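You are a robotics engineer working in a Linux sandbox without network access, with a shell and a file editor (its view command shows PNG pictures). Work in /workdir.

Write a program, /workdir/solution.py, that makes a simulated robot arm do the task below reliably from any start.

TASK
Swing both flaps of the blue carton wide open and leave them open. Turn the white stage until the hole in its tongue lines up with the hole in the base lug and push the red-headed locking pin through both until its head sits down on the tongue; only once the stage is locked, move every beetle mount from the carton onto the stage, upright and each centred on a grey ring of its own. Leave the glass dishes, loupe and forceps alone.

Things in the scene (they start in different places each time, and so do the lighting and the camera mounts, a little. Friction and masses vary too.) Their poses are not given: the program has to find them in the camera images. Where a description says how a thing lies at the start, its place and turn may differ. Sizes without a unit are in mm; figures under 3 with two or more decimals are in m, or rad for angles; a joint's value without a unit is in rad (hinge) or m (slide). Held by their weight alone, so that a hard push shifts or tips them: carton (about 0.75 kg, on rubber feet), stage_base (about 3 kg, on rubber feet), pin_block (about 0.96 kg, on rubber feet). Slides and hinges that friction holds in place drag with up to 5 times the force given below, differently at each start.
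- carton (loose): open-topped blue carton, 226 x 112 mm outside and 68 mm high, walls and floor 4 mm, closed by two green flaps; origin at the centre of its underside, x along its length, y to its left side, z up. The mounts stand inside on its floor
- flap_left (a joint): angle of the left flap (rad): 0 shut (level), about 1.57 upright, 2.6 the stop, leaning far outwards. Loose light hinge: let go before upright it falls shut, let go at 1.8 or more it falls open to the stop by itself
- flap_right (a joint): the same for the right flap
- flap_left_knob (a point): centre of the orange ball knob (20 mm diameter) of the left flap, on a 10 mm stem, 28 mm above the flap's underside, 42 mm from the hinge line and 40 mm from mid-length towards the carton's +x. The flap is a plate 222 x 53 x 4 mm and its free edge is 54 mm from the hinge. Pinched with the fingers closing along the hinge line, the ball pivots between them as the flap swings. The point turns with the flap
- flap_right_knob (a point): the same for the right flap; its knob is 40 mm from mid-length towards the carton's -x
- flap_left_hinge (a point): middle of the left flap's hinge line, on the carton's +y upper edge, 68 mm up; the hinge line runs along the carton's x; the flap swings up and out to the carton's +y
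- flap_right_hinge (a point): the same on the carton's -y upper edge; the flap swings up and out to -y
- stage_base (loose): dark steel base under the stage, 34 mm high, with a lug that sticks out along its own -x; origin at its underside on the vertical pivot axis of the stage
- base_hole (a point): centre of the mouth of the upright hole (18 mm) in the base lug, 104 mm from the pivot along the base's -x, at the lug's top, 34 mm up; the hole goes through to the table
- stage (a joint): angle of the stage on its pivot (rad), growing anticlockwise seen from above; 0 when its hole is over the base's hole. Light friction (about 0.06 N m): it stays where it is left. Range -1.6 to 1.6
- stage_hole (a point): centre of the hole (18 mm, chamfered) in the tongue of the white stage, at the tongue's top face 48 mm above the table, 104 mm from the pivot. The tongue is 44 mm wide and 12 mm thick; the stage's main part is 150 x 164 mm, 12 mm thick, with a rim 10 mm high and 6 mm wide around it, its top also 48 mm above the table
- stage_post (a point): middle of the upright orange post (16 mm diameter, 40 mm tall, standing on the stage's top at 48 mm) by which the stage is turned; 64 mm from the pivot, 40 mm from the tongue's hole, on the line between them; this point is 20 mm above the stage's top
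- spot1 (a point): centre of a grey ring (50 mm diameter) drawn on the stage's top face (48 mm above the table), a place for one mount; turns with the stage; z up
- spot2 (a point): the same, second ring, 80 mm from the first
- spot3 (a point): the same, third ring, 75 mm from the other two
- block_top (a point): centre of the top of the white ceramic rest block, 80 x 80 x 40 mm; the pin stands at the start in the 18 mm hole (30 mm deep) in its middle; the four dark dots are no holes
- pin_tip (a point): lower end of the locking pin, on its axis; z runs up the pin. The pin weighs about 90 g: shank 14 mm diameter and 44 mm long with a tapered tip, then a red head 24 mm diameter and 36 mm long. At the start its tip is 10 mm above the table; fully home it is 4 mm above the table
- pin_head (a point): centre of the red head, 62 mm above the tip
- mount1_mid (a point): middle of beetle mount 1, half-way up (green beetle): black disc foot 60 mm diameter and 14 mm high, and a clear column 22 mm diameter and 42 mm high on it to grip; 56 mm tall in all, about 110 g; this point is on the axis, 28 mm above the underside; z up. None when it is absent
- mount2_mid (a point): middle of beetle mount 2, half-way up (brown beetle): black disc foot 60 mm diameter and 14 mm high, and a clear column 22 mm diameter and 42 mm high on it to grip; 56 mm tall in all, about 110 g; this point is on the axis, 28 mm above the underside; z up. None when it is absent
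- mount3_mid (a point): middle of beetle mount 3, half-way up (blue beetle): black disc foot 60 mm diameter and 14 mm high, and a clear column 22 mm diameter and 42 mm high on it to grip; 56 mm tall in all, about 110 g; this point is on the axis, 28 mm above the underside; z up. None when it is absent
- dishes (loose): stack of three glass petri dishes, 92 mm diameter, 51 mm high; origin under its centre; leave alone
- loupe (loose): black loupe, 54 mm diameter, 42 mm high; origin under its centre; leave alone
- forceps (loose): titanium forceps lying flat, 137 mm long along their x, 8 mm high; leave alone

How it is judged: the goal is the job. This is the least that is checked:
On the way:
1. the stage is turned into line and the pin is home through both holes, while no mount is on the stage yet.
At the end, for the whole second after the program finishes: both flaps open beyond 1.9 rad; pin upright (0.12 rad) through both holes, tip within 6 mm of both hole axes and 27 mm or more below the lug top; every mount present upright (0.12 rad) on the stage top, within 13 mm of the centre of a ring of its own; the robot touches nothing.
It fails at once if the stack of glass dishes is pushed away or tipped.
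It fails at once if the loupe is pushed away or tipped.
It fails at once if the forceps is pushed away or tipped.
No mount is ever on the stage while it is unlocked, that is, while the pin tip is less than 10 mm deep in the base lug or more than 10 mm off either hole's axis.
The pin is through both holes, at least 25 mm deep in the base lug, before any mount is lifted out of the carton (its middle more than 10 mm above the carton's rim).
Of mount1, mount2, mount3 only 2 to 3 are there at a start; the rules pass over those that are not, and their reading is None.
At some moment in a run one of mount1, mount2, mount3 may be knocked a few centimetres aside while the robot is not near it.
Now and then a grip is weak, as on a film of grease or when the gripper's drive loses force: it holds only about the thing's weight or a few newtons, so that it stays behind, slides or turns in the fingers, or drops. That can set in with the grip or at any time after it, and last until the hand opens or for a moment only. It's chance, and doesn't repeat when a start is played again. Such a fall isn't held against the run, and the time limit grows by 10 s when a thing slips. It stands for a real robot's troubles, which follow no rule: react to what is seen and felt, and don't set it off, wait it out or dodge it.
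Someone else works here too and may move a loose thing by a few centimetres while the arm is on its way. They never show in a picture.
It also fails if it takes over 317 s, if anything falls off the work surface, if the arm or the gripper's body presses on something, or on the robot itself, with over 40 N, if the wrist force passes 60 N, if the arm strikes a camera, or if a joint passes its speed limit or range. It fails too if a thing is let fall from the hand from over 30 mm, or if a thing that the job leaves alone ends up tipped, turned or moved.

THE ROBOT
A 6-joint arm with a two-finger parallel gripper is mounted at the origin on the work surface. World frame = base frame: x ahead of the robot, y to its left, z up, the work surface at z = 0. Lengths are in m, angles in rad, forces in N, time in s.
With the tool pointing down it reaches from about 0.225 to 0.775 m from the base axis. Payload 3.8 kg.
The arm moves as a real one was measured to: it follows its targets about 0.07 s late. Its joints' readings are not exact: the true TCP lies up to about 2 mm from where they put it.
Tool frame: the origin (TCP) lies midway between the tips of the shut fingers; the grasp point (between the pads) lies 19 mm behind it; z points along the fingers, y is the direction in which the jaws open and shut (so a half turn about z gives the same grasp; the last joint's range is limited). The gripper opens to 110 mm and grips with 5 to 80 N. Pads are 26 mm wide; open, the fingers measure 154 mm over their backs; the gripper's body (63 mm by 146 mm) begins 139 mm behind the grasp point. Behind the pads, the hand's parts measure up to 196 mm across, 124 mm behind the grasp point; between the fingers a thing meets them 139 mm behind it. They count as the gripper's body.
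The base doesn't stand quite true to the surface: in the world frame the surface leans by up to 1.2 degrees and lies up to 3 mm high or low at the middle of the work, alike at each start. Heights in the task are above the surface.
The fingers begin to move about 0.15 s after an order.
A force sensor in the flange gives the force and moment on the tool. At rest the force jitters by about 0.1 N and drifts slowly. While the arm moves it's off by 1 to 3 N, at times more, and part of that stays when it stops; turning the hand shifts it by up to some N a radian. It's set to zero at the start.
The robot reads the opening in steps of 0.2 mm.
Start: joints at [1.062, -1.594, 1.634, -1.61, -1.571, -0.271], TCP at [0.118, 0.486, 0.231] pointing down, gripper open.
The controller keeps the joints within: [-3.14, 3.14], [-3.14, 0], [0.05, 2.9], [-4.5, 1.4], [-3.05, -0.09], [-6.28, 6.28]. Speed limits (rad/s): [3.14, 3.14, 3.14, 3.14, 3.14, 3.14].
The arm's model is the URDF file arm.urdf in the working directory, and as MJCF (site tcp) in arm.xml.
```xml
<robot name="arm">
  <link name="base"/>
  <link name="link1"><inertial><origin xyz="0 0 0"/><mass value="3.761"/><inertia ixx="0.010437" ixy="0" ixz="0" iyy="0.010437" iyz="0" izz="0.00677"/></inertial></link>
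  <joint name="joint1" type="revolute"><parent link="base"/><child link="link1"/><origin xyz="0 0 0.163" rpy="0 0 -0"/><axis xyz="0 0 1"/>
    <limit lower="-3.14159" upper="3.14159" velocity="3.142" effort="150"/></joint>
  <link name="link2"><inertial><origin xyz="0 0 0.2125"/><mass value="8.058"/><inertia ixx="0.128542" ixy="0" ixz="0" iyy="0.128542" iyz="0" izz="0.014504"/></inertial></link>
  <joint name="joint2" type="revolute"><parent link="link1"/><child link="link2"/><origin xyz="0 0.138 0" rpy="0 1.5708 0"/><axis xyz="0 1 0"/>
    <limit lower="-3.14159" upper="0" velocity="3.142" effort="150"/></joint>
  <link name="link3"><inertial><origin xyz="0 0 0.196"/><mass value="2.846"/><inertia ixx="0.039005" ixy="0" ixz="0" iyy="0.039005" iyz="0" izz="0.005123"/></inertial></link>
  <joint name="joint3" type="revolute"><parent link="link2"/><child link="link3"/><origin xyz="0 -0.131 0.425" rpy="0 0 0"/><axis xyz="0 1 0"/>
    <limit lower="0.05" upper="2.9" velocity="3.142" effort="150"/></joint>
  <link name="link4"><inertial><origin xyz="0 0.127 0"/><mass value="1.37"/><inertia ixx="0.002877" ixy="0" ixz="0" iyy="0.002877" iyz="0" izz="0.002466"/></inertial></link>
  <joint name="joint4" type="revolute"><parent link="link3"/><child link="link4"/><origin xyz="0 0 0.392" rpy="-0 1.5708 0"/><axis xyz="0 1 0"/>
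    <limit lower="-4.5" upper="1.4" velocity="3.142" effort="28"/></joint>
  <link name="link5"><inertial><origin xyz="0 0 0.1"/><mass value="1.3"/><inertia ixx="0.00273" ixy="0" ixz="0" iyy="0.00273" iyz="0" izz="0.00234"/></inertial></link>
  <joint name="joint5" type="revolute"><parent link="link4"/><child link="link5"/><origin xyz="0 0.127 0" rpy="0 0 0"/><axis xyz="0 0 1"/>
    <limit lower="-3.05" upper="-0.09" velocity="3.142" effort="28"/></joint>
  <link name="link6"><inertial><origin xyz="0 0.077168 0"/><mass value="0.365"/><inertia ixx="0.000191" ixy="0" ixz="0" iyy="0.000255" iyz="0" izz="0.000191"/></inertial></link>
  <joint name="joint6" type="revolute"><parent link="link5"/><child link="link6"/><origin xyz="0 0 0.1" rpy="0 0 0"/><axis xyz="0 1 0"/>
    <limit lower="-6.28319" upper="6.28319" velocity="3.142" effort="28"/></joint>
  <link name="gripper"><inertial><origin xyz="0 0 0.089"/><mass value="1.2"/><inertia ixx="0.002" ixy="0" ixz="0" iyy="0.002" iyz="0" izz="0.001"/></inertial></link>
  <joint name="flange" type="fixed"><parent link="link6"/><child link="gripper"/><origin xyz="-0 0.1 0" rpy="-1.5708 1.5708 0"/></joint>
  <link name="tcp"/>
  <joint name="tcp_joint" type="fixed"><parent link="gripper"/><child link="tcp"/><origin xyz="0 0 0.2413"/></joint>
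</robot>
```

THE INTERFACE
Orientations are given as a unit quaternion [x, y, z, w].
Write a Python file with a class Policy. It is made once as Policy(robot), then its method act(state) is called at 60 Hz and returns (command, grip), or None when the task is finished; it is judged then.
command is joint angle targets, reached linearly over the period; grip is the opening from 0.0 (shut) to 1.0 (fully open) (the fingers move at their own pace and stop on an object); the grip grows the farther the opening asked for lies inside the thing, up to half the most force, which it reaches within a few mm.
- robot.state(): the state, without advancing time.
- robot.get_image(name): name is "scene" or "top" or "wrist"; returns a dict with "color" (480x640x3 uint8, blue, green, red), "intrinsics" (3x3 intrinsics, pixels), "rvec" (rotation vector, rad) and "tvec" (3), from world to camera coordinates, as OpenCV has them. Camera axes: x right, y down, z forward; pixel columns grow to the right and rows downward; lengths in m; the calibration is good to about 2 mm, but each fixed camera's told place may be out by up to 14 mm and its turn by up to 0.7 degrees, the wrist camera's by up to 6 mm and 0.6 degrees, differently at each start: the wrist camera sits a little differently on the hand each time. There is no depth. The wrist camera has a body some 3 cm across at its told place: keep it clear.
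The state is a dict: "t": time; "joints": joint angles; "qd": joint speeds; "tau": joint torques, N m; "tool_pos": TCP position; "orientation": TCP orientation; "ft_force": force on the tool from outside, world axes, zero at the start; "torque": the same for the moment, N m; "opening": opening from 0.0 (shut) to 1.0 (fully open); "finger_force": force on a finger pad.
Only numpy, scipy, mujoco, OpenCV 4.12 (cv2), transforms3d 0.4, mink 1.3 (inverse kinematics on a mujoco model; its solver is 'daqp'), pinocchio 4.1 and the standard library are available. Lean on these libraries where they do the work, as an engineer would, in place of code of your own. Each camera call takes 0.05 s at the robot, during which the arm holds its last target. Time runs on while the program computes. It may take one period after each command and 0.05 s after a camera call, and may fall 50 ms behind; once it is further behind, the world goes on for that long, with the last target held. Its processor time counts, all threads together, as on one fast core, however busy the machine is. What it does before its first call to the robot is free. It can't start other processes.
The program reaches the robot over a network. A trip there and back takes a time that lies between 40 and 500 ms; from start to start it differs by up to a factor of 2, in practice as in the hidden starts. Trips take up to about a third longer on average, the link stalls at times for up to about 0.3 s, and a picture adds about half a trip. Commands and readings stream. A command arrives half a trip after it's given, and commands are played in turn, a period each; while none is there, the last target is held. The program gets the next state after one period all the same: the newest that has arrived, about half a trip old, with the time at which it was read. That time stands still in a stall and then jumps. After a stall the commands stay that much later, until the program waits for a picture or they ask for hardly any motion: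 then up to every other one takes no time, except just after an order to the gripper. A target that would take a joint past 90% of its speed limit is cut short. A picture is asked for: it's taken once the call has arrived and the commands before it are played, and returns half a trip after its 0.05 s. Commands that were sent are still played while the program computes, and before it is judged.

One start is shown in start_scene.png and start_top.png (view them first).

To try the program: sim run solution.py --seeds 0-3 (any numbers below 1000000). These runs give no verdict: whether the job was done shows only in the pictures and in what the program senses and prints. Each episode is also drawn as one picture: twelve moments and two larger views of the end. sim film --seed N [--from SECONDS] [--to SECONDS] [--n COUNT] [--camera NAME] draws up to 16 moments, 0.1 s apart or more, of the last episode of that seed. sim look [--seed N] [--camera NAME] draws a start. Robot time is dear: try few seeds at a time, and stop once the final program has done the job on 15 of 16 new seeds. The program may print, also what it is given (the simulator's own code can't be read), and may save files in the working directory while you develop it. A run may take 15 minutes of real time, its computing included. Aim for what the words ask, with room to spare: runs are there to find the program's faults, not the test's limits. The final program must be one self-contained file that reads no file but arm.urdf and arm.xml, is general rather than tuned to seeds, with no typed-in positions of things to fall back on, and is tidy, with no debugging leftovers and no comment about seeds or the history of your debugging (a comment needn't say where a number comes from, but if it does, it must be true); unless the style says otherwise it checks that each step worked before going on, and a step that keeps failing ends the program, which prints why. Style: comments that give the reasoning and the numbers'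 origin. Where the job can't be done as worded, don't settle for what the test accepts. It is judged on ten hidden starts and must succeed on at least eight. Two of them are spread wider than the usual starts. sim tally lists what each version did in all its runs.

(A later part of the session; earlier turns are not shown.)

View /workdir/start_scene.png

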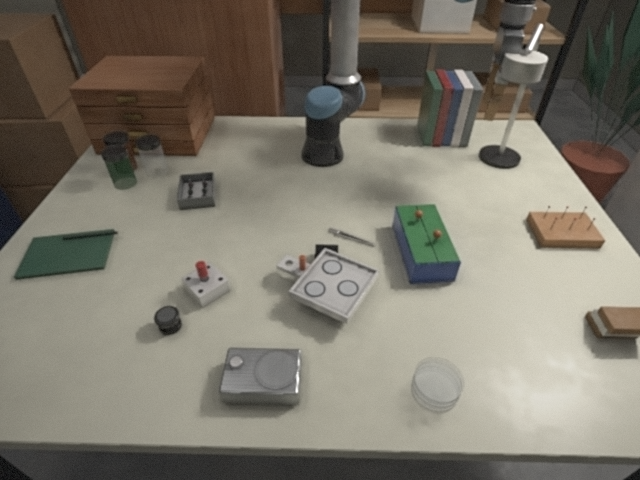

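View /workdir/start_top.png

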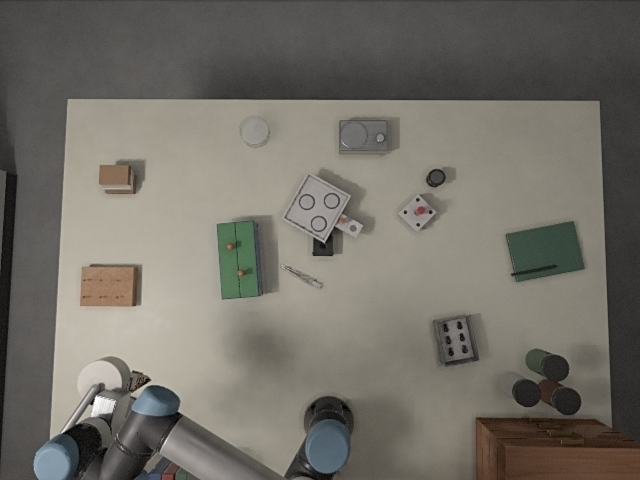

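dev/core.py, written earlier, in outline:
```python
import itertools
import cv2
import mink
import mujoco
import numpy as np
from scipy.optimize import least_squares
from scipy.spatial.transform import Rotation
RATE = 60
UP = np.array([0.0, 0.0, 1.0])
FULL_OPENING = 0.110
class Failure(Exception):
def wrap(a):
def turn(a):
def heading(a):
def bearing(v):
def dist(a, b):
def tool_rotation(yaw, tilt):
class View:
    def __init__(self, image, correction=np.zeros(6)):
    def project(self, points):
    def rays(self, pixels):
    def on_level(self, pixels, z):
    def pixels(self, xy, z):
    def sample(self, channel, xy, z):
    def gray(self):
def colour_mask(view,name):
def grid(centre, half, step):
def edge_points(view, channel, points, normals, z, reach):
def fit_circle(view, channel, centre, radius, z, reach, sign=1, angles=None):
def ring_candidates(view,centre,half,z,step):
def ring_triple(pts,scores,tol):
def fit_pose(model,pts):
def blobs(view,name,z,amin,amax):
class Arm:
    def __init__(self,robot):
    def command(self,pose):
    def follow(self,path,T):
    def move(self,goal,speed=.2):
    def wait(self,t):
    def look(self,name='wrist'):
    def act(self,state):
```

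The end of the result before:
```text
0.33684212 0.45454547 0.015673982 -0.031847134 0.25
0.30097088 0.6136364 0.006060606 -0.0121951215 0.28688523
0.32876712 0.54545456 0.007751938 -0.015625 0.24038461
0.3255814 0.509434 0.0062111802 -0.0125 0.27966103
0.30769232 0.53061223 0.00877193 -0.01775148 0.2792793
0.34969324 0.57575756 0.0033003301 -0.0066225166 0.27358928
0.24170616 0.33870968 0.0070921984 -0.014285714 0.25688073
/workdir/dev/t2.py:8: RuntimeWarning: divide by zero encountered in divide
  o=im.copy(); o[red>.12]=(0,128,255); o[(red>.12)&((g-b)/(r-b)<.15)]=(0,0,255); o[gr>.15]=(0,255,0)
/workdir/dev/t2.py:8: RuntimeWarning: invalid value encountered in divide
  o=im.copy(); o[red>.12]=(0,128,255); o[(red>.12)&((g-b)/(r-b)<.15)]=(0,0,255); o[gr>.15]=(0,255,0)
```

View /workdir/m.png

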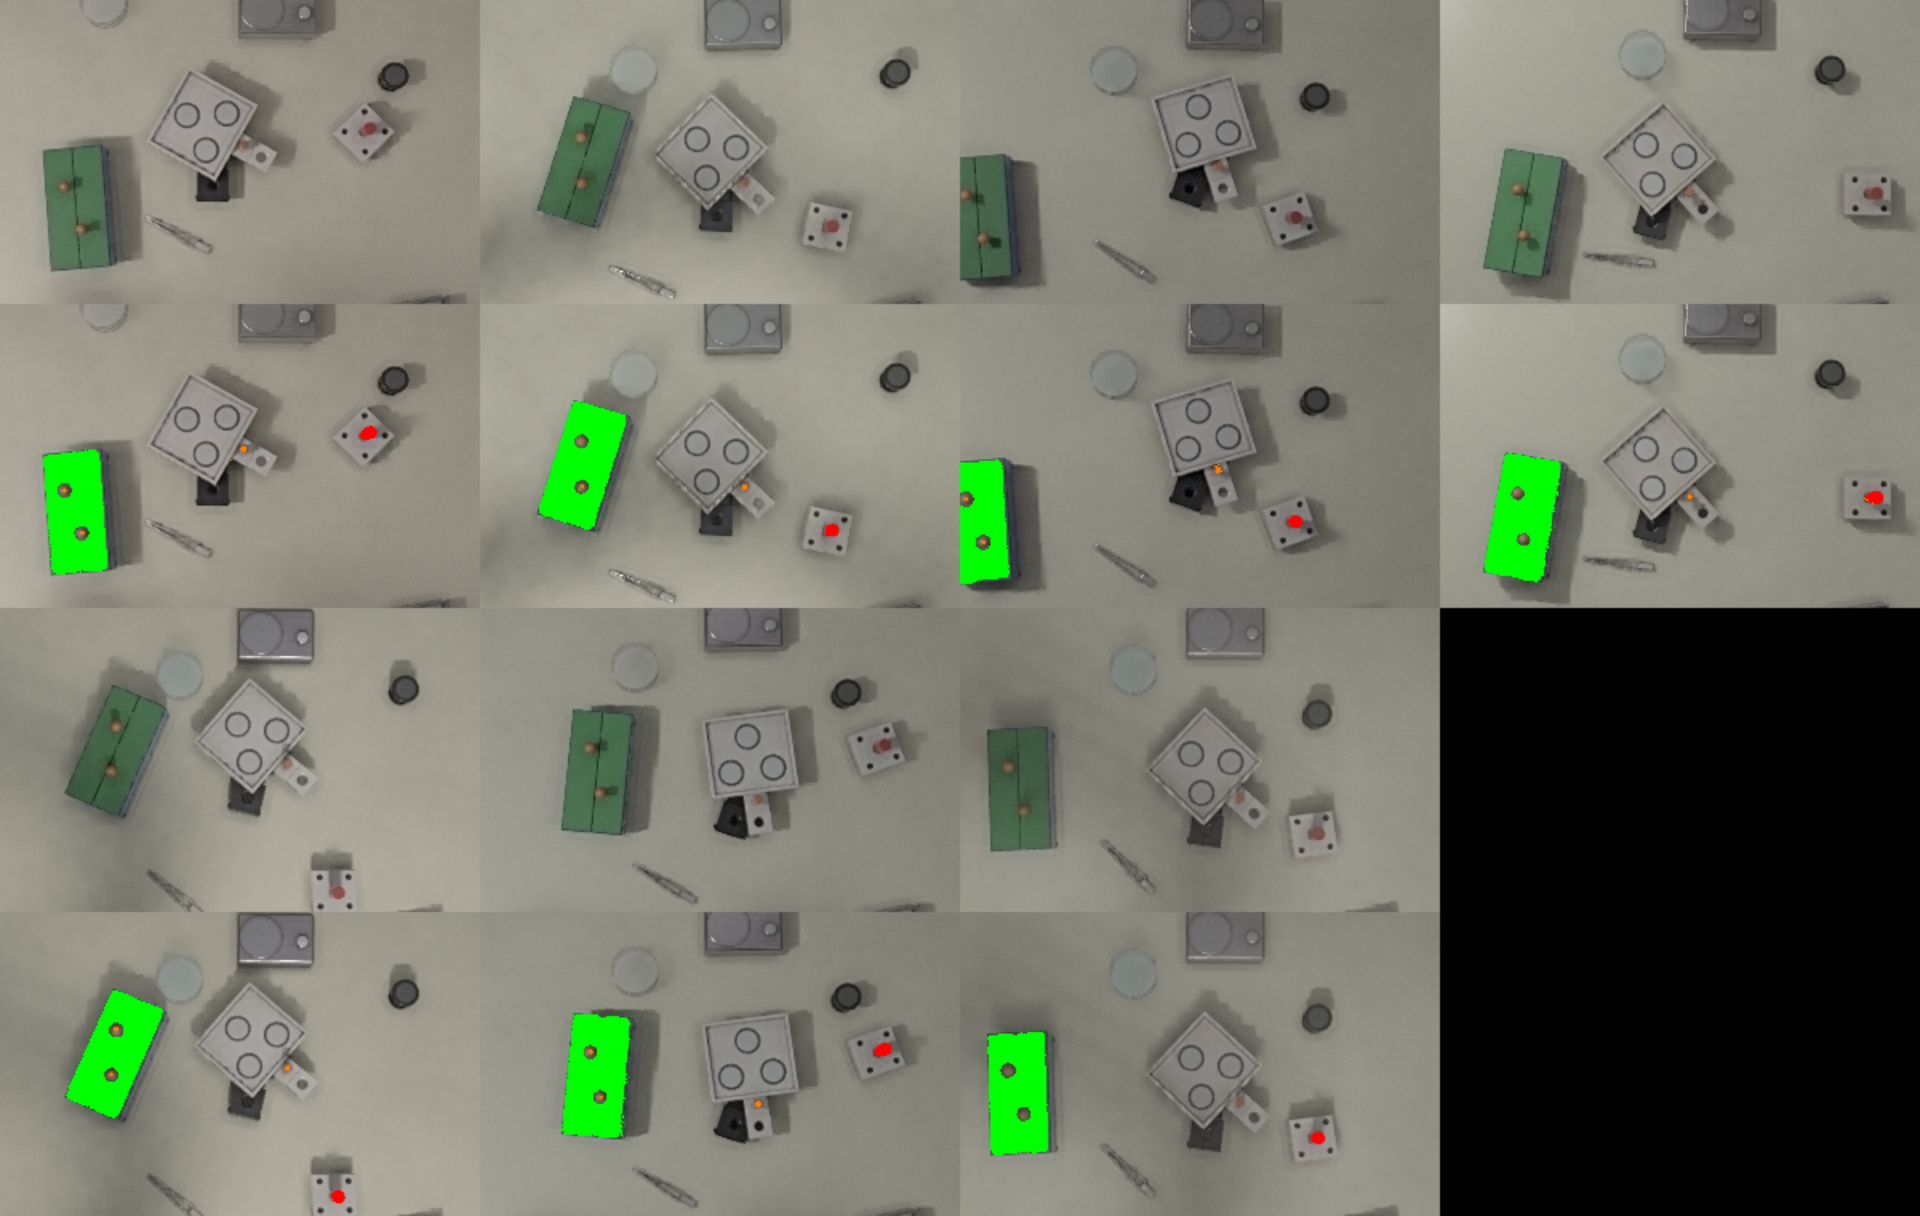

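```bash
cd /workdir; cat >> dev/core.py <<'E'
def chroma(view):
    b,g,r=cv2.split(view.color.astype('f4')+5)
    return {'warm':(r-g)/(r+g),'green':(g-np.maximum(r,b))/g,'red':(r-2*g+b)/(r+g),'blue':(b-np.maximum(r,g))/b}
def find_rings(v,centre,z=.048):
    p,s=ring_candidates(v,centre,.13,z,.001)
    good=[]
    for c,sc in zip(p,s):
        if sc>.55:
            a=fit_circle(v,v.gray,c,.025,z,.003);b=fit_circle(v,v.gray,c,.020,z,.003,-1)
            good.append(((a[0]+b[0])/2,sc))
    return ring_triple(np.array([g[0] for g in good]),np.array([g[1] for g in good]),.002)
def calibrate(images,pix,p0):
    def res(x):
        P=x[6:].reshape(-1,3)
        r=[(View(im,x[:6]).project(P)-u).ravel()/.3 for im,u in zip(images,pix)]
        return np.concatenate(r+[x[:3]/.004,x[3:6]/.007])
    f=least_squares(res,np.r_[np.zeros(6),p0.ravel()],x_scale=.001)
    return f.x[:6],f.x[6:].reshape(-1,3),f.fun[:-6]*.3
def disc(v,ch,centre,half,z,r):
    xy=grid(centre,half,.001); f=v.sample(ch,xy,z); n=int(r*1.5/.001)
    d=np.hypot(*np.mgrid[-n:n+1,-n:n+1])*.001
    t=(d<r)/(d<r).sum()-((d>r)&(d<1.5*r))/((d>r)&(d<1.5*r)).sum()
    s=cv2.filter2D(f,-1,t); i=np.unravel_index(s.argmax(),s.shape); return xy[i],s[i]
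E
cat dev/core.py > dev/p2.py; cat >> dev/p2.py <<'E'
import pickle,time
class Policy(Arm):
    def run(s):
        try: yield from s.job()
        finally: pickle.dump(s.log,open(f'dev/log_{int(s.log[0]["tvec"][0]*1e5)}.pk','wb'))
    def job(s):
        np.set_printoptions(precision=4,suppress=True,linewidth=150)
        v=yield from s.look('top')
        p,sc=ring_candidates(v,(.55,0),.3,.048,.002); c=ring_triple(p,sc,.006).mean(0)
        xy=grid((.55,.1),.35,.002); m=(v.sample(chroma(v)['green'],xy,.072)>.15).astype('u1'); m[xy[...,0]<.25]=0
        cc=xy[m>0].mean(0); m=v.sample(cv2.GaussianBlur(chroma(v)['red'],(0,0),2),grid((.55,-.15),.25,.002),.08); pin=grid((.55,-.15),.25,.002)[np.unravel_index(m.argmax(),m.shape)]
        print(c,cc,pin)
        ims=[];pix=[]
        for yaw,tilt,d in [(-1.57,0,.36),(0,0,.34),(-1.57,.35,.36),(-3.14,.3,.36),(-3.14,-.3,.36),(-3.14,0,.34),(-4.7,0,.36)]:
            yield from s.move(over(c,d,yaw,tilt))
            v=yield from s.look(); r=find_rings(v,c)
            if r is None: print('miss',yaw,tilt); continue
            c=r.mean(0); ims.append(v.image); pix.append(v.pixels(r,.048)); r0=r
        s.correction,P,res=calibrate(ims,pix,np.c_[r0,[.048]*3]); print(s.correction,P,res.std(),np.abs(res).max(),s.state['t'])
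        st,_=fit_pose(RINGS,P[:,:2])
        for q in [st[:2]-.104*heading(st[2]),st[:2]-.104*heading(st[2]-.6),pin]:
            yield from s.move(over(q,.33,-np.pi)); yield from s.look()
        yield from s.move([*pin,.11,-np.pi,0]); yield from s.look()
        yield from s.move([*pin,.15,-np.pi,0])
        yield from s.move(over(cc,.38,-np.pi/2)); v=yield from s.look()
        ch=chroma(v); xy=grid(cc,.15,.001); m=(v.sample(ch['green'],xy,.072)>.15).astype('u1')
        cn=max(cv2.findContours(m,0,1)[0],key=cv2.contourArea); (a,b),(w,h),ang=cv2.minAreaRect(cn); print(w,h)
        cc=xy[0,0]+np.array([a,b])*.001; ang=np.radians(ang)+(np.pi/2 if h>w else 0); ang=wrap(2*ang)/2; print(cc,ang)
        s.gap=.05
        for side in (1,-1):
            k=cc+turn(ang)@[.04*side,.014*side]; out=heading(ang+side*np.pi/2); yaw=ang-side*np.pi/2-(0 if side>0 else 2*np.pi)
            yield from s.move([*k,.13,yaw,0]); v=yield from s.look()
            k,sc=disc(v,chroma(v)['warm'],k,.03,.096,.01); f=fit_circle(v,chroma(v)['warm'],k,.01,.096,.003,-1); print(k,sc,f); k=f[0]
            yield from s.move([*k,.096-.012,yaw,0],.04); yield from s.look()
            for g in (.021,.020,.019,.018):
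                s.gap=g; yield from s.wait(.8); print(g,s.state['opening']*.11,s.state['finger_force'],s.state['ft_force'])
            yield from s.look()
            def path(u):
                a=.588+2.05*u; t=-.3*u
                B=np.array([*(k+out*(.042-.0505*np.cos(a))),.068+.0505*np.sin(a)])
                return [*(B+tool_rotation(yaw,t)[:,2]*.012),yaw,t]
            for i,_ in enumerate(s.follow(path,3.5)):
                if i%20==0: print(s.state['ft_force'],round(s.state['opening']*.11,4),round(s.state['finger_force'],1))
                yield
            yield from s.look(); s.gap=.05; yield from s.wait(.8); yield from s.look()
            yield from s.move(s.pose+[*(out*.02),.07,0,.3],.08); yield from s.look()
        s.gap=.11
        for yaw in (-4.71,-3.14,-1.57):
            yield from s.move(over(cc,.38,ang+yaw)); yield from s.look()
        yield from s.move([*cc,.09,ang-1.57,0]); yield from s.look()
        yield from s.move([.3,.3,.25,-1.57,0]); yield from s.look('top'); yield from s.look('scene')
E
cat > dev/show.py <<'E'
import pickle,cv2,numpy as np,sys
L=pickle.load(open(sys.argv[1],'rb')); idx=eval(sys.argv[2]) if len(sys.argv)>2 else range(len(L)); w=int(sys.argv[3]) if len(sys.argv)>3 else 3
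ims=[cv2.putText(L[i]['color'].copy(),f"{i} t={L[i]['st']['t']:.1f}",(5,20),0,.7,(0,255,255),2) for i in idx]
while len(ims)%w: ims.append(ims[0]*0)
m=np.vstack([np.hstack(ims[i:i+w]) for i in range(0,len(ims),w)]); f=min(1,1920/m.shape[1])
cv2.imwrite('m.png',cv2.resize(m,None,fx=f,fy=f,interpolation=cv2.INTER_AREA))
E
sim run dev/p2.py --seeds 1; ls dev
```

```text
seed 1: ran (62.37 s, 0.71 s of it while the program computed)
  peaks (forces smoothed over 0.04 s; joint_speed as a share of its limit): {'wrist_N': 8.1, 'joint_speed': 0.89}; upsets: ['mount2 knocked at 50.6 s']
  printed:
    [ 0.596 -0.014] [0.5875 0.2287] [ 0.456 -0.226]
    [ 0.0032 -0.0033 -0.0005  0.0027  0.0015  0.0024] [[ 0.5637 -0.0222  0.0462]
     [ 0.6195 -0.0795  0.047 ]
     [ 0.6374 -0.0061  0.0469]] 0.04214088296972816 0.1055346736213778 14.4083
    106.61361694335938 220.18728637695312
    [0.5986 0.2073] -0.3193292599831503
    [0.6389 0.208 ] 0.39556512 (array([0.6394, 0.2083]), np.float64(0.010338518515748735), np.float64(0.75))
    0.021 0.021016470588235293 0.0 [0.0642 0.1844 0.4472]
    0.02 0.02009266968325792 0.024669105769135058 [0.022  0.0783 0.3071]
    0.019 0.0189379185520362 0.3243112040217966 [0.3687 0.0538 0.2939]
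    0.018 0.018014117647058826 1.2854916922515258 [ 0.8792 -0.3086 -0.0146]
    [0.9639 0.0164 0.0371] 0.018 1.3
    [ 0.6899 -0.1502 -0.4616] 0.018 1.3
    [ 0.1019 -0.6832 -0.8325] 0.018 1.3
    [-0.3565 -0.8546 -0.131 ] 0.018 1.2
    [-0.0762 -0.4632 -0.6987] 0.018 1.2
    [-1.5664 -0.6275 -0.2645] 0.018 1.3
    [-1.2874 -0.7976  0.1165] 0.018 1.3
    [-1.6975 -0.9392  0.6584] 0.018 1.3
    [-1.8517 -1.383   0.2824] 0.018 1.3
    [-0.7139 -1.0452 -1.0306] 0.018 1.2
    [-0.7131 -0.1265  0.851 ] 0.018 2.5
    [0.5542 0.2066] 0.35865372 (array([0.5546, 0.2067]), np.float64(0.010465988761978115), np.float64(0.8888888888888888))
    0.021 0.021016470588235293 0.0 [-6.4605 10.1249  0.9691]
    0.02 0.02009266968325792 0.04838807042688131 [-6.43   10.1355  0.9506]
    0.019 0.0189379185520362 0.35638027475215495 [-6.0192 10.065   0.4616]
    0.018 0.018014117647058826 1.3405896630138159 [-5.5667  9.8754  0.0953]
    [-5.6916  9.9144  0.4004] 0.018 1.3
    [-5.6056  9.9019 -0.8591] 0.018 1.3
    [-6.278  10.1873 -0.7212] 0.018 1.3
    [-6.1599 10.5841 -0.1414] 0.018 1.3
    [-5.5894 10.9908 -0.1922] 0.018 1.3
    [-6.1435 12.3289 -0.0919] 0.018 1.3
    [-6.3597 11.7989 -0.2586] 0.018 1.3
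    [-5.1843 10.0743 -0.163 ] 0.018 1.3
    [-4.7125 11.3696 -0.9666] 0.018 1.4
    [-4.3259  9.8807  0.1912] 0.018 1.6
    [-4.7275 10.5558  1.8965] 0.018 2.8
seed 1 drawn, picture: /workdir/pics/film_3_1.png
1 run
ba0.py
base.py
core.py
log_5241.pk
p0.py
p1.py
p2.py
s1.pk
scene0.png
show.py
t1.py
t2.py
top0.png
wrist0.png
```

```bash
cd /workdir; python3 dev/show.py dev/log_5241.pk "range(8,20)"; cp m.png m1.png;  python3 dev/show.py dev/log_5241.pk "range(20,31)"
```

View /workdir/m1.png

View /workdir/m.png

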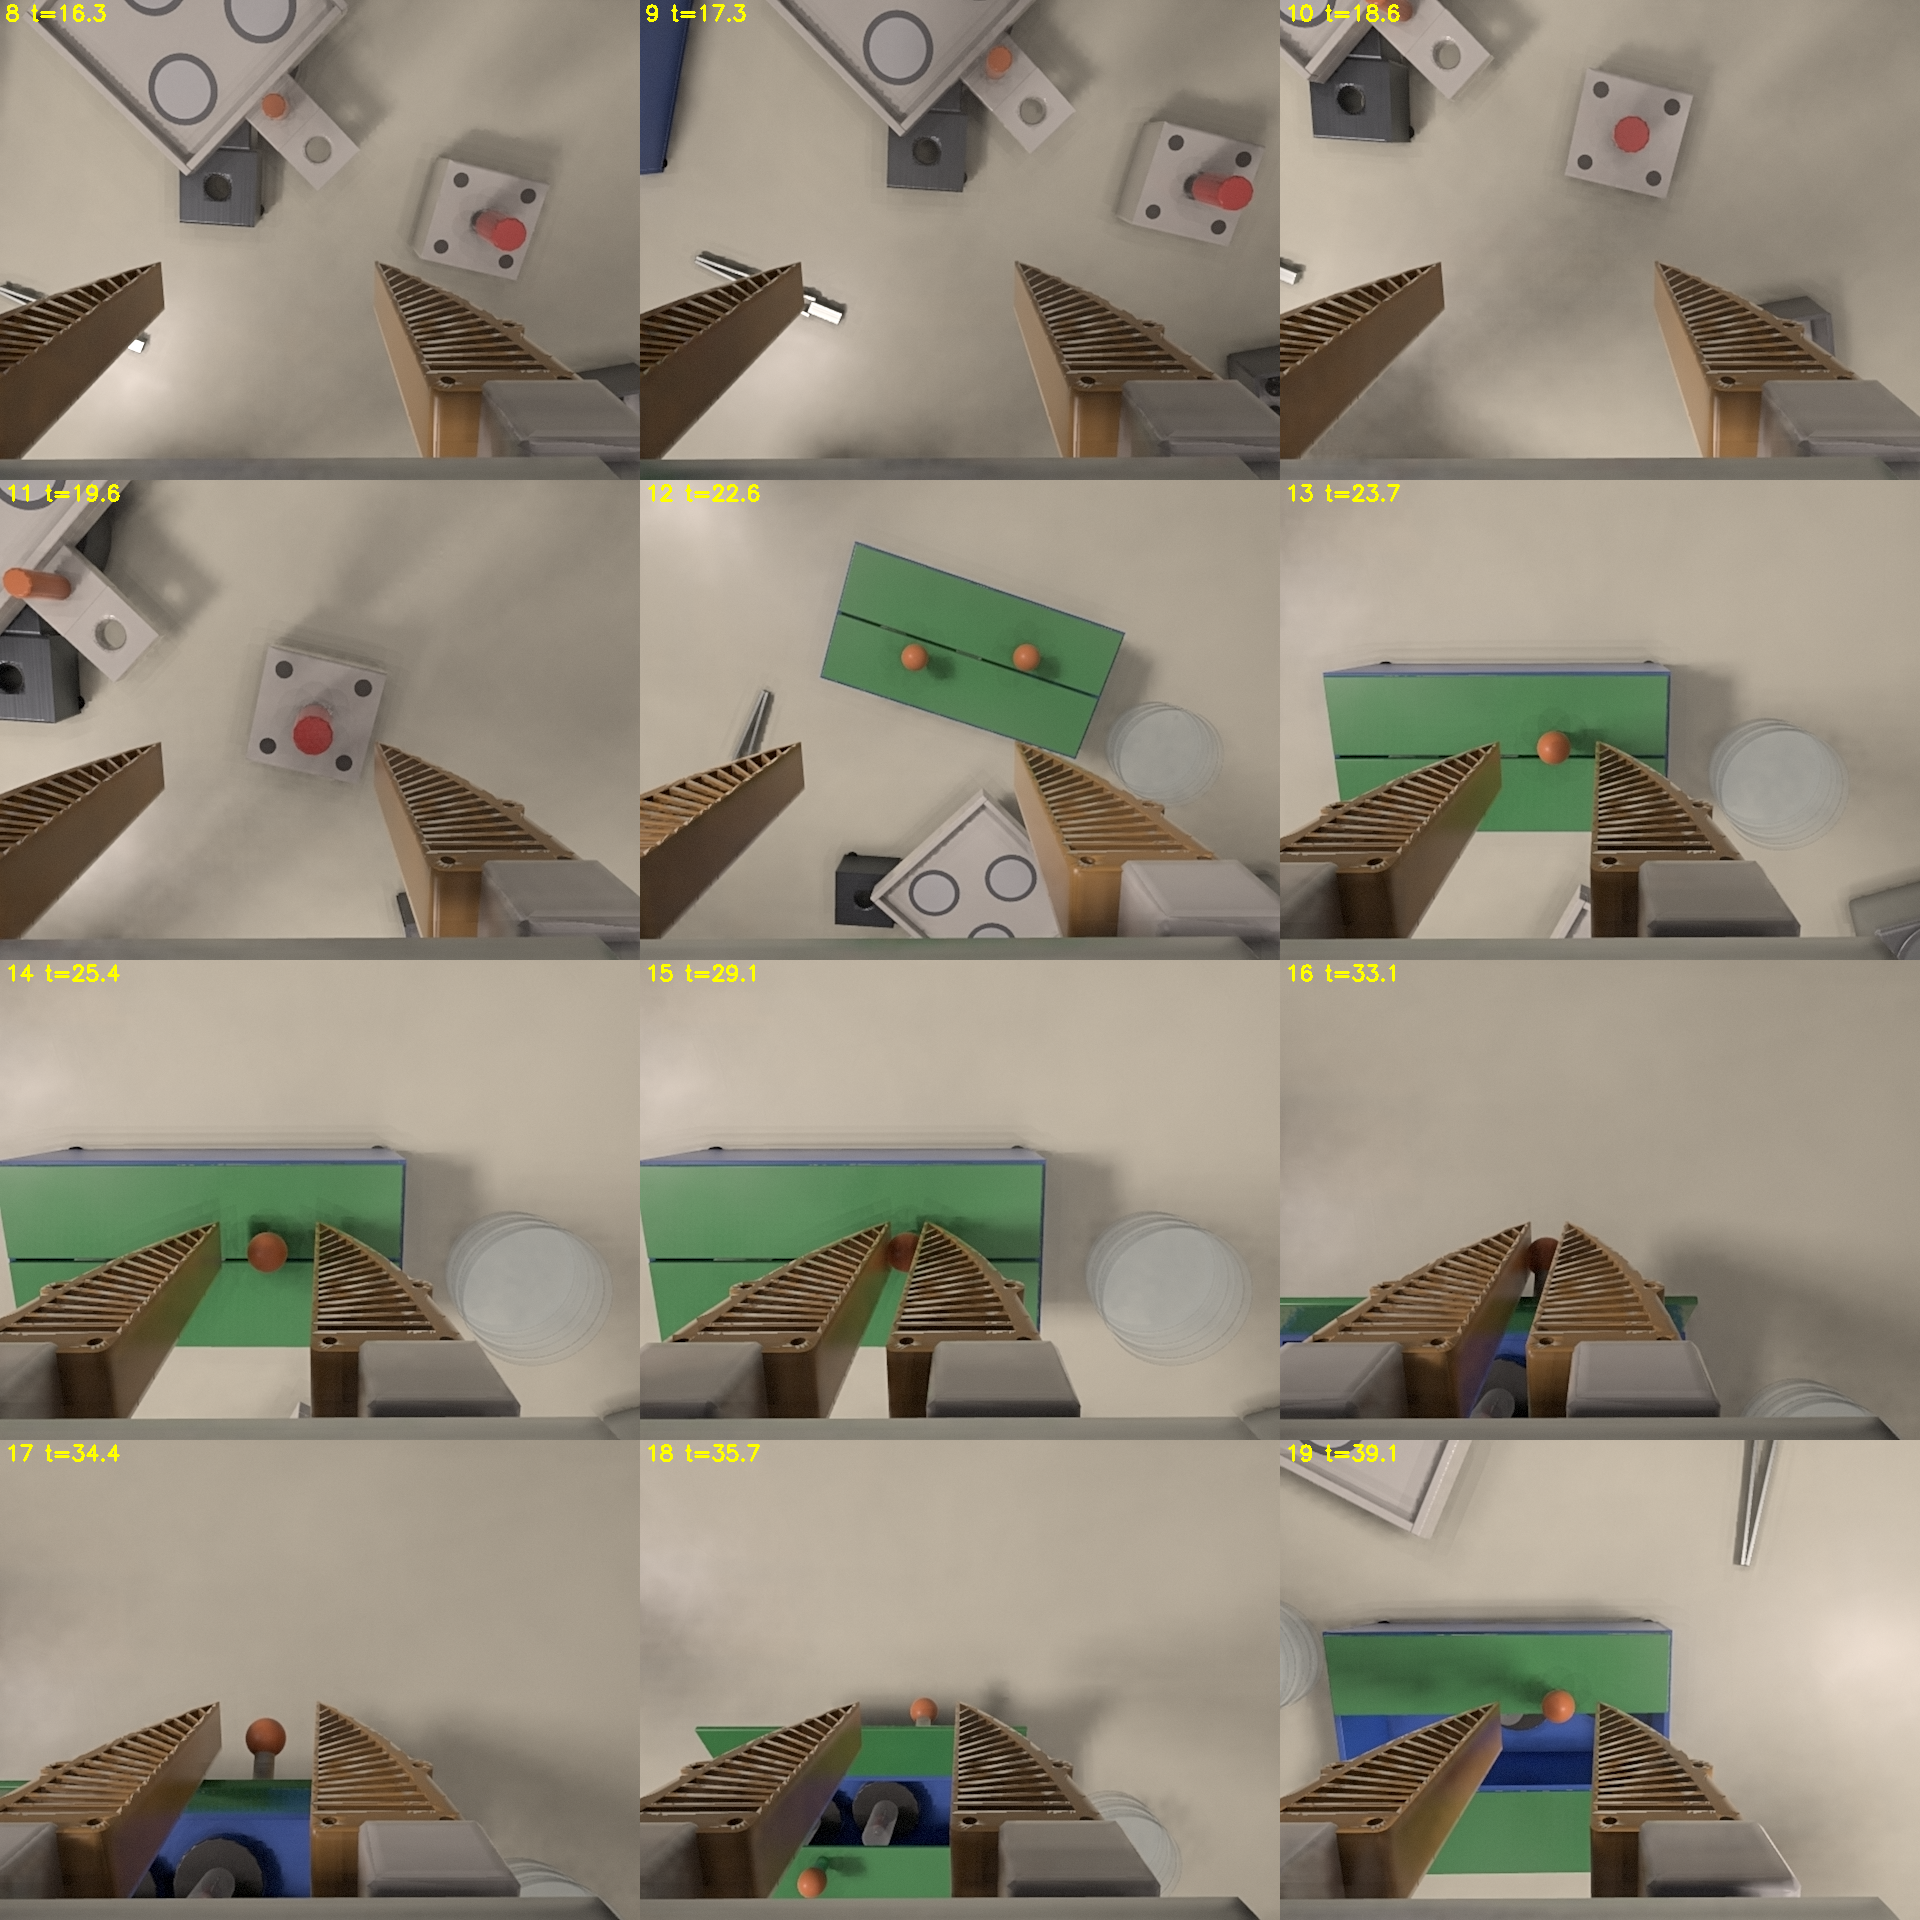

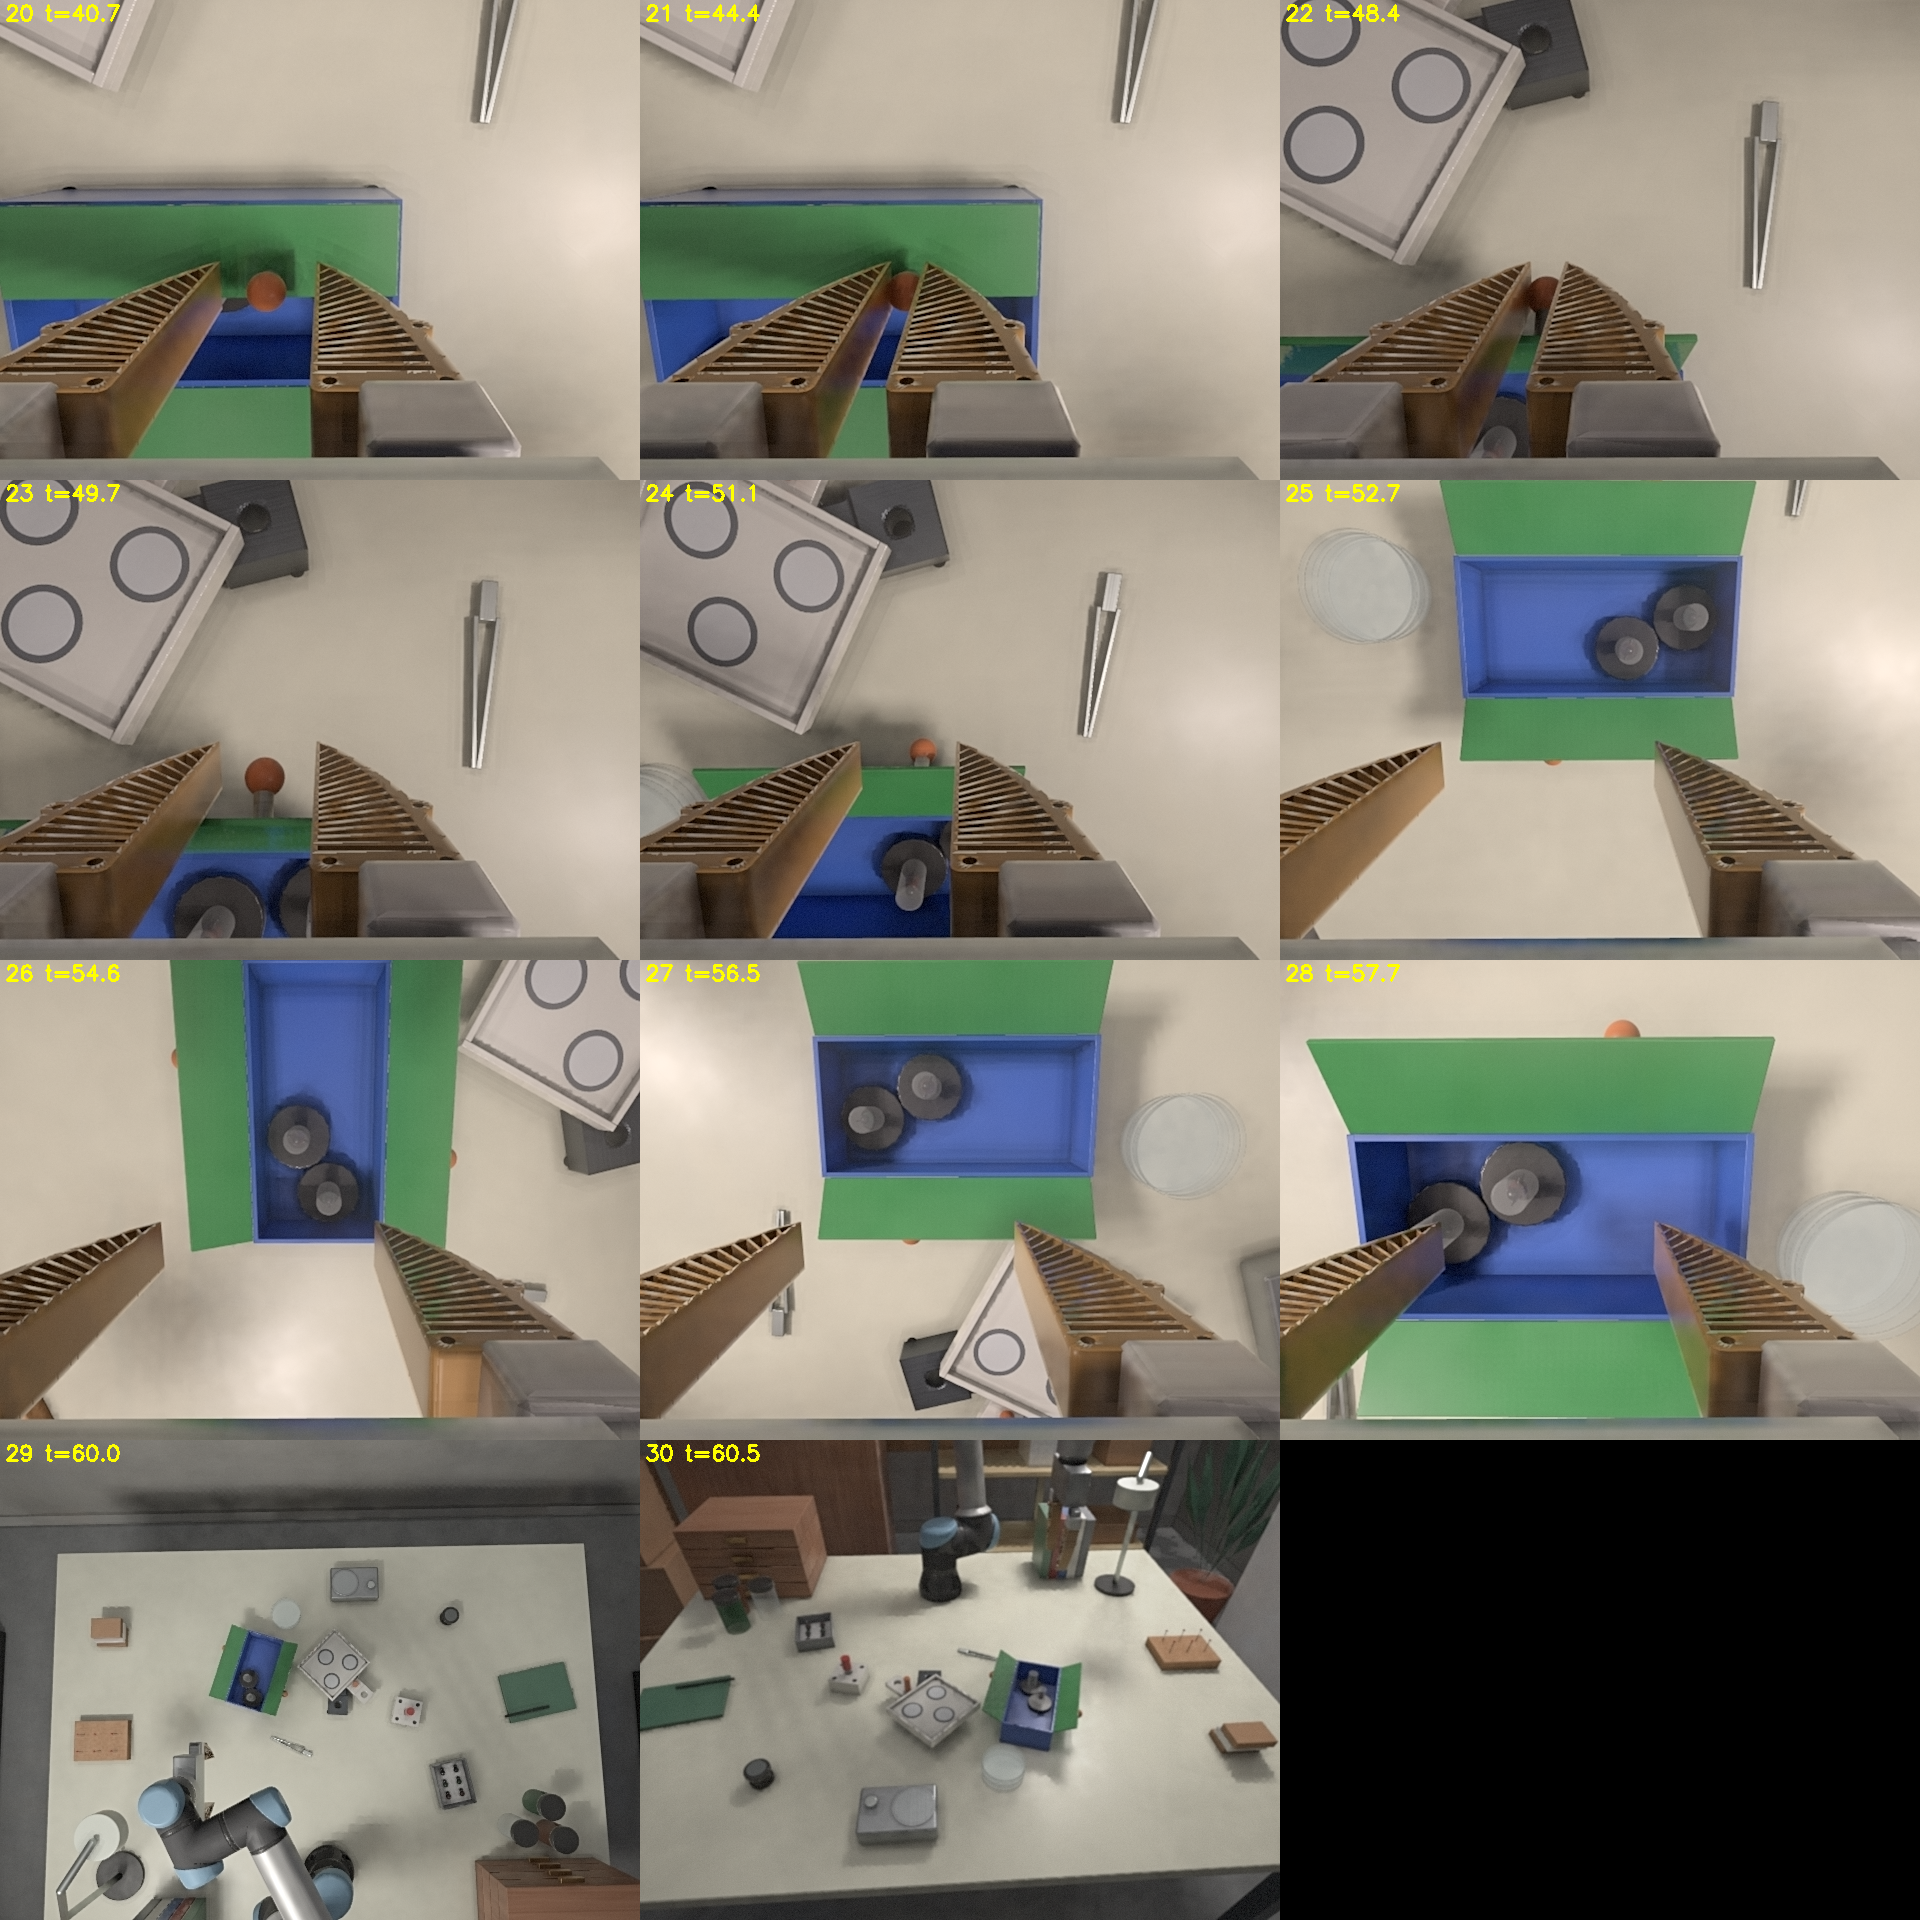

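```bash
cd /workdir; cat > dev/t3.py <<'E'
import sys; sys.path.insert(0,'dev')
from core import *
import pickle
np.set_printoptions(precision=5,suppress=True,linewidth=150)
L=pickle.load(open('dev/log_5241.pk','rb'))
V=lambda i:View(L[i],L[8]['corr'])
P=np.array([[ 0.5637,-0.0222],[ 0.6195,-0.0795],[ 0.6374,-0.0061]]); st,e=fit_pose(RINGS,P); print(st,e); dz=-.0018
v=V(8); h=st[:2]-.104*heading(st[2])
for r in (.009,.011):
  for sg in (1,-1): print('hole',r,sg,(lambda f:(turn(-st[2])@(f[0]-st[:2]),f[1:]))(fit_circle(v,v.gray,h,r,.048+dz,.002,sg)))
for i in (8,9):
  v=V(i); f=fit_circle(v,chroma(v)['warm'],st[:2]-.064*heading(st[2]),.008,.088+dz,.003,-1); print('post',turn(-st[2])@(f[0]-st[:2]),f[1:])
v=V(9); g=grid(st[:2]-[.104,0],.05,.0002); o=[v.sample(v.color,g,.034+dz)]
v=V(10); c,_=disc(v,chroma(v)['red'],(.46,-.22),.05,.09+dz,.012); print(fit_circle(v,chroma(v)['red'],c,.012,.09+dz,.003,-1))
o.append(v.sample(v.color,grid(c,.05,.0002),.04+dz))
D=[]
for u in [(321,89),(392,107),(373,178),(304,162)]:
    f=fit_circle(v,v.gray,v.on_level(u,.04+dz),.005,.04+dz,.002); D.append(f[0]);print(f)
print(np.mean(D,0),dist(D,np.mean(D,0)))
v=V(11); print(fit_circle(v,chroma(v)['red'],c,.012,.09+dz,.003,-1));o.append(v.sample(v.color,grid(c,.05,.0002),.09+dz))
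o2=[cv2.cvtColor(np.clip(v.sample(chroma(v)['red'],grid(c,.05,.0002),.09+dz)*600+50,0,255).astype('u1'),8)]
v=V(28); g=grid(v.on_level((210,240),.018),.075,.0003)[:500,:500]; o2+= [v.sample(v.color,g,.018),cv2.cvtColor(np.clip(v.sample(chroma(v)['blue'],g,.018)*300+50,0,255).astype('u1'),8)]
cv2.imwrite('m.png',np.vstack([np.hstack([x[:500,:500] for x in o]),np.hstack([x[:500,:500] for x in o2])]))
E
python3 dev/t3.py
cat dev/core.py > dev/p3.py; cat >> dev/p3.py <<'E'
import pickle,time
class Policy(Arm):
    def run(s):
        np.set_printoptions(precision=4,suppress=True,linewidth=150)
        s.correction=np.array([ 0.0032,-0.0033,-0.0005,0.0027,0.0015,0.0024]); dz=-.0018
        c=np.array([.6069,-.036]); yield from s.move(over(c,.34,-np.pi)); v=yield from s.look(); r0=find_rings(v,c); st,_=fit_pose(RINGS,r0)
        r0=v.on_level(v.pixels(r0,.048),.0467); st,_=fit_pose(RINGS,r0)
        s.gap=.04; P=lambda a,z:[*(st[:2]-.064*heading(a)),z,a-np.pi,0]
        yield from s.move(P(st[2],.12)); yield from s.look(); yield from s.move(P(st[2],.064),.04)
        for g in (.015,.014,.013,.012,.011,.010,.008,.006,.012):
            s.gap=g; yield from s.wait(.7); print(g,s.state['opening']*.11,s.state['finger_force'],s.state['ft_force'])
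        for i,_ in enumerate(s.follow(lambda u:P(st[2]-.74*u,.064),3)):
            if i%20==0: print(s.state['ft_force'],round(s.state['finger_force'],1))
            yield
        yield from s.wait(.3); s.gap=.04; yield from s.wait(.7); yield from s.move(P(st[2]-.74,.13),.1); s.gap=.11
        yield from s.move(over(c,.34,-np.pi)); v=yield from s.look(); r1=find_rings(v,c); r1=v.on_level(v.pixels(r1,.048),.0467)
        T,_=fit_pose(r0,r1); piv=np.linalg.solve(np.eye(2)-turn(T[2]),T[:2]); print('turned',T[2],(r0-piv)@turn(st[2]))
        yield from s.move(over(piv,.33,-np.pi/2)); yield from s.look()
        s.gap=0; yield from s.move([.45,.03,.13,-np.pi/2,0]); yield from s.move([*(piv+[.02,0]),.13,-np.pi/2,0]); yield from s.move([*(piv+[.02,0]),.052,-np.pi/2,0],.06); yield from s.wait(.5)
        f0=s.state['ft_force'][2]
        for z in np.arange(.051,.035,-.0005):
            s.command([*s.pose[:2],z,-np.pi/2,0]); yield from s.wait(.35); f=s.state['ft_force'][2]-f0; print(round(z,4),round(s.state['tool_pos'][2],4),round(f,1))
            if f>22: break
        yield from s.move([*s.pose[:2],.13,-np.pi/2,0])
        pickle.dump(s.log,open('dev/l3.pk','wb'))
E
sim run dev/p3.py --seeds 1
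```

View /workdir/m.png

```text
[ 0.59651 -0.04603  0.7729 ] 0.00035728000709665944
hole 0.009 1 (array([-0.10461, -0.00002]), (np.float64(0.010112806095973226), np.float64(0.9305555555555556)))
hole 0.009 -1 (array([-0.10466,  0.00011]), (np.float64(0.008053206336608245), np.float64(0.7916666666666666)))
hole 0.011 1 (array([-0.10478,  0.00005]), (np.float64(0.009602090648017737), np.float64(0.9027777777777778)))
hole 0.011 -1 (array([-0.10365,  0.00055]), (np.float64(0.0123708798273372), np.float64(0.6666666666666666)))
post [-0.06526  0.00019] (np.float64(0.007423684858136674), np.float64(1.0))
post [-0.06515  0.00078] (np.float64(0.007648566047668852), np.float64(0.9861111111111112))
(array([ 0.46559, -0.24845]), np.float64(0.011164293063293411), np.float64(0.8611111111111112))
(array([ 0.49872, -0.22877]), np.float64(0.0058275957339304), np.float64(1.0))
(array([ 0.48631, -0.28132]), np.float64(0.0060225375267040655), np.float64(1.0))
(array([ 0.43383, -0.26881]), np.float64(0.005874221390405493), np.float64(1.0))
(array([ 0.44623, -0.21641]), np.float64(0.005673935169353097), np.float64(1.0))
[ 0.46627 -0.24883] [0.03815 0.03817 0.03811 0.03811]
(array([ 0.46618, -0.24845]), np.float64(0.010938929777214796), np.float64(0.9027777777777778))
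seed 1: ran (31.66 s)
  peaks (forces smoothed over 0.04 s; joint_speed as a share of its limit): {'wrist_N': 26.73, 'joint_speed': 0.63}
  printed:
    0.015 0.015011764705882353 1.589429397135973 [-3.6972  0.0628  0.6607]
    0.014 0.014087963800904976 4.691907563756104 [-3.8894 -0.004   0.9095]
    0.013 0.013395113122171946 14.84989412856521 [-4.4199  0.4818  1.2806]
    0.012 0.012702262443438915 31.208088384719304 [-4.3988  0.2742  1.4336]
    0.011 0.012471312217194571 39.997839389689034 [-4.5521  0.4168  1.5091]
    0.01 0.012471312217194571 39.99778899960802 [-4.4407  0.4943  1.6083]
    0.008 0.012471312217194571 39.99776816708618 [-4.5452  0.3499  1.6569]
    0.006 0.012471312217194571 39.997776360833086 [-4.46    0.397   1.5165]
    0.012 0.012702262443438915 31.208209462920422 [-4.4729  0.4138  1.5647]
    [-4.4729  0.4138  1.5647] 31.2
    [-1.0015 -1.2536 -1.0232] 31.1
    [ 0.7107 -2.2566 -3.1448] 31.1
    [-0.1513 -3.6834 -4.2923] 31.1
    [-0.9805 -3.4043 -5.2936] 31.1
    [-2.3689 -3.8985 -5.8259] 31.0
    [-1.6387 -3.5657 -7.1308] 31.0
    [-3.098  -4.3497 -8.2129] 31.0
    [-3.1583 -3.3908 -9.1138] 31.0
    turned -0.7390220637950862 [[-0.0061  0.04  ]
     [-0.0061 -0.04  ]
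     [ 0.0579  0.0001]]
    0.051 0.051 -0.3
    0.0505 0.0505 -0.4
    0.05 0.05 0.1
    0.0495 0.0495 0.2
    0.049 0.049 -0.1
    0.0485 0.0485 -0.1
    0.048 0.048 -0.2
    0.0475 0.0475 -0.5
    0.047 0.047 -0.1
    0.0465 0.0465 -0.2
    0.046 0.0462 2.1
    0.0455 0.0459 5.3
    0.045 0.0457 8.6
    0.0445 0.0454 11.9
    0.044 0.0452 15.8
    0.0435 0.045 20.1
    0.043 0.0448 24.4
seed 1 drawn, picture: /workdir/pics/film_4_1.png
1 run
```

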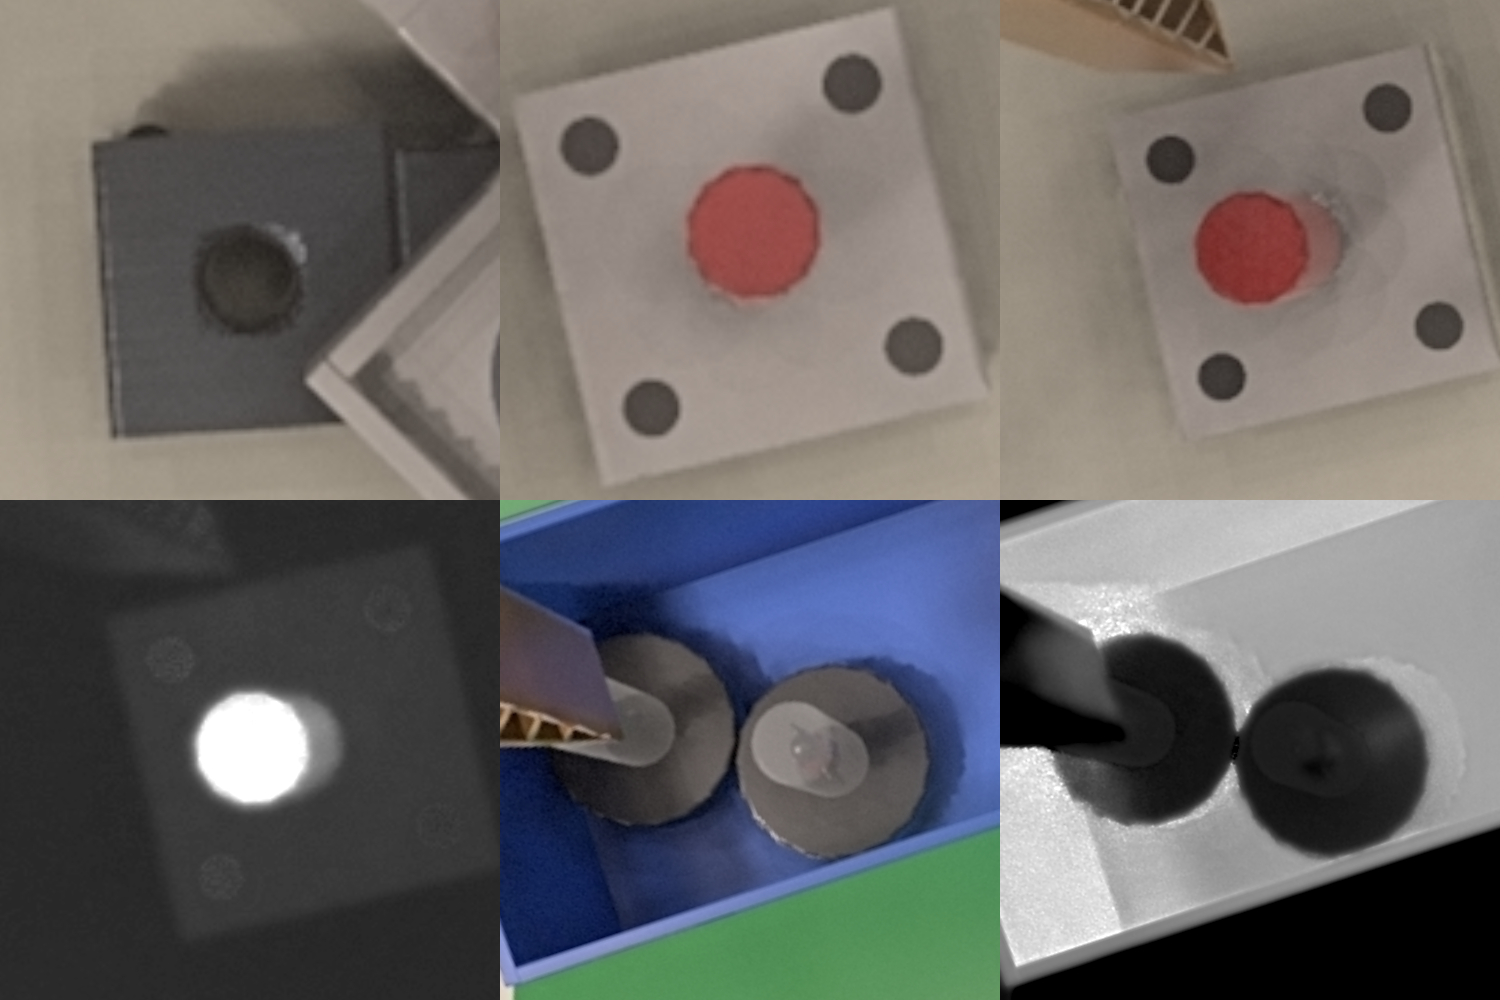

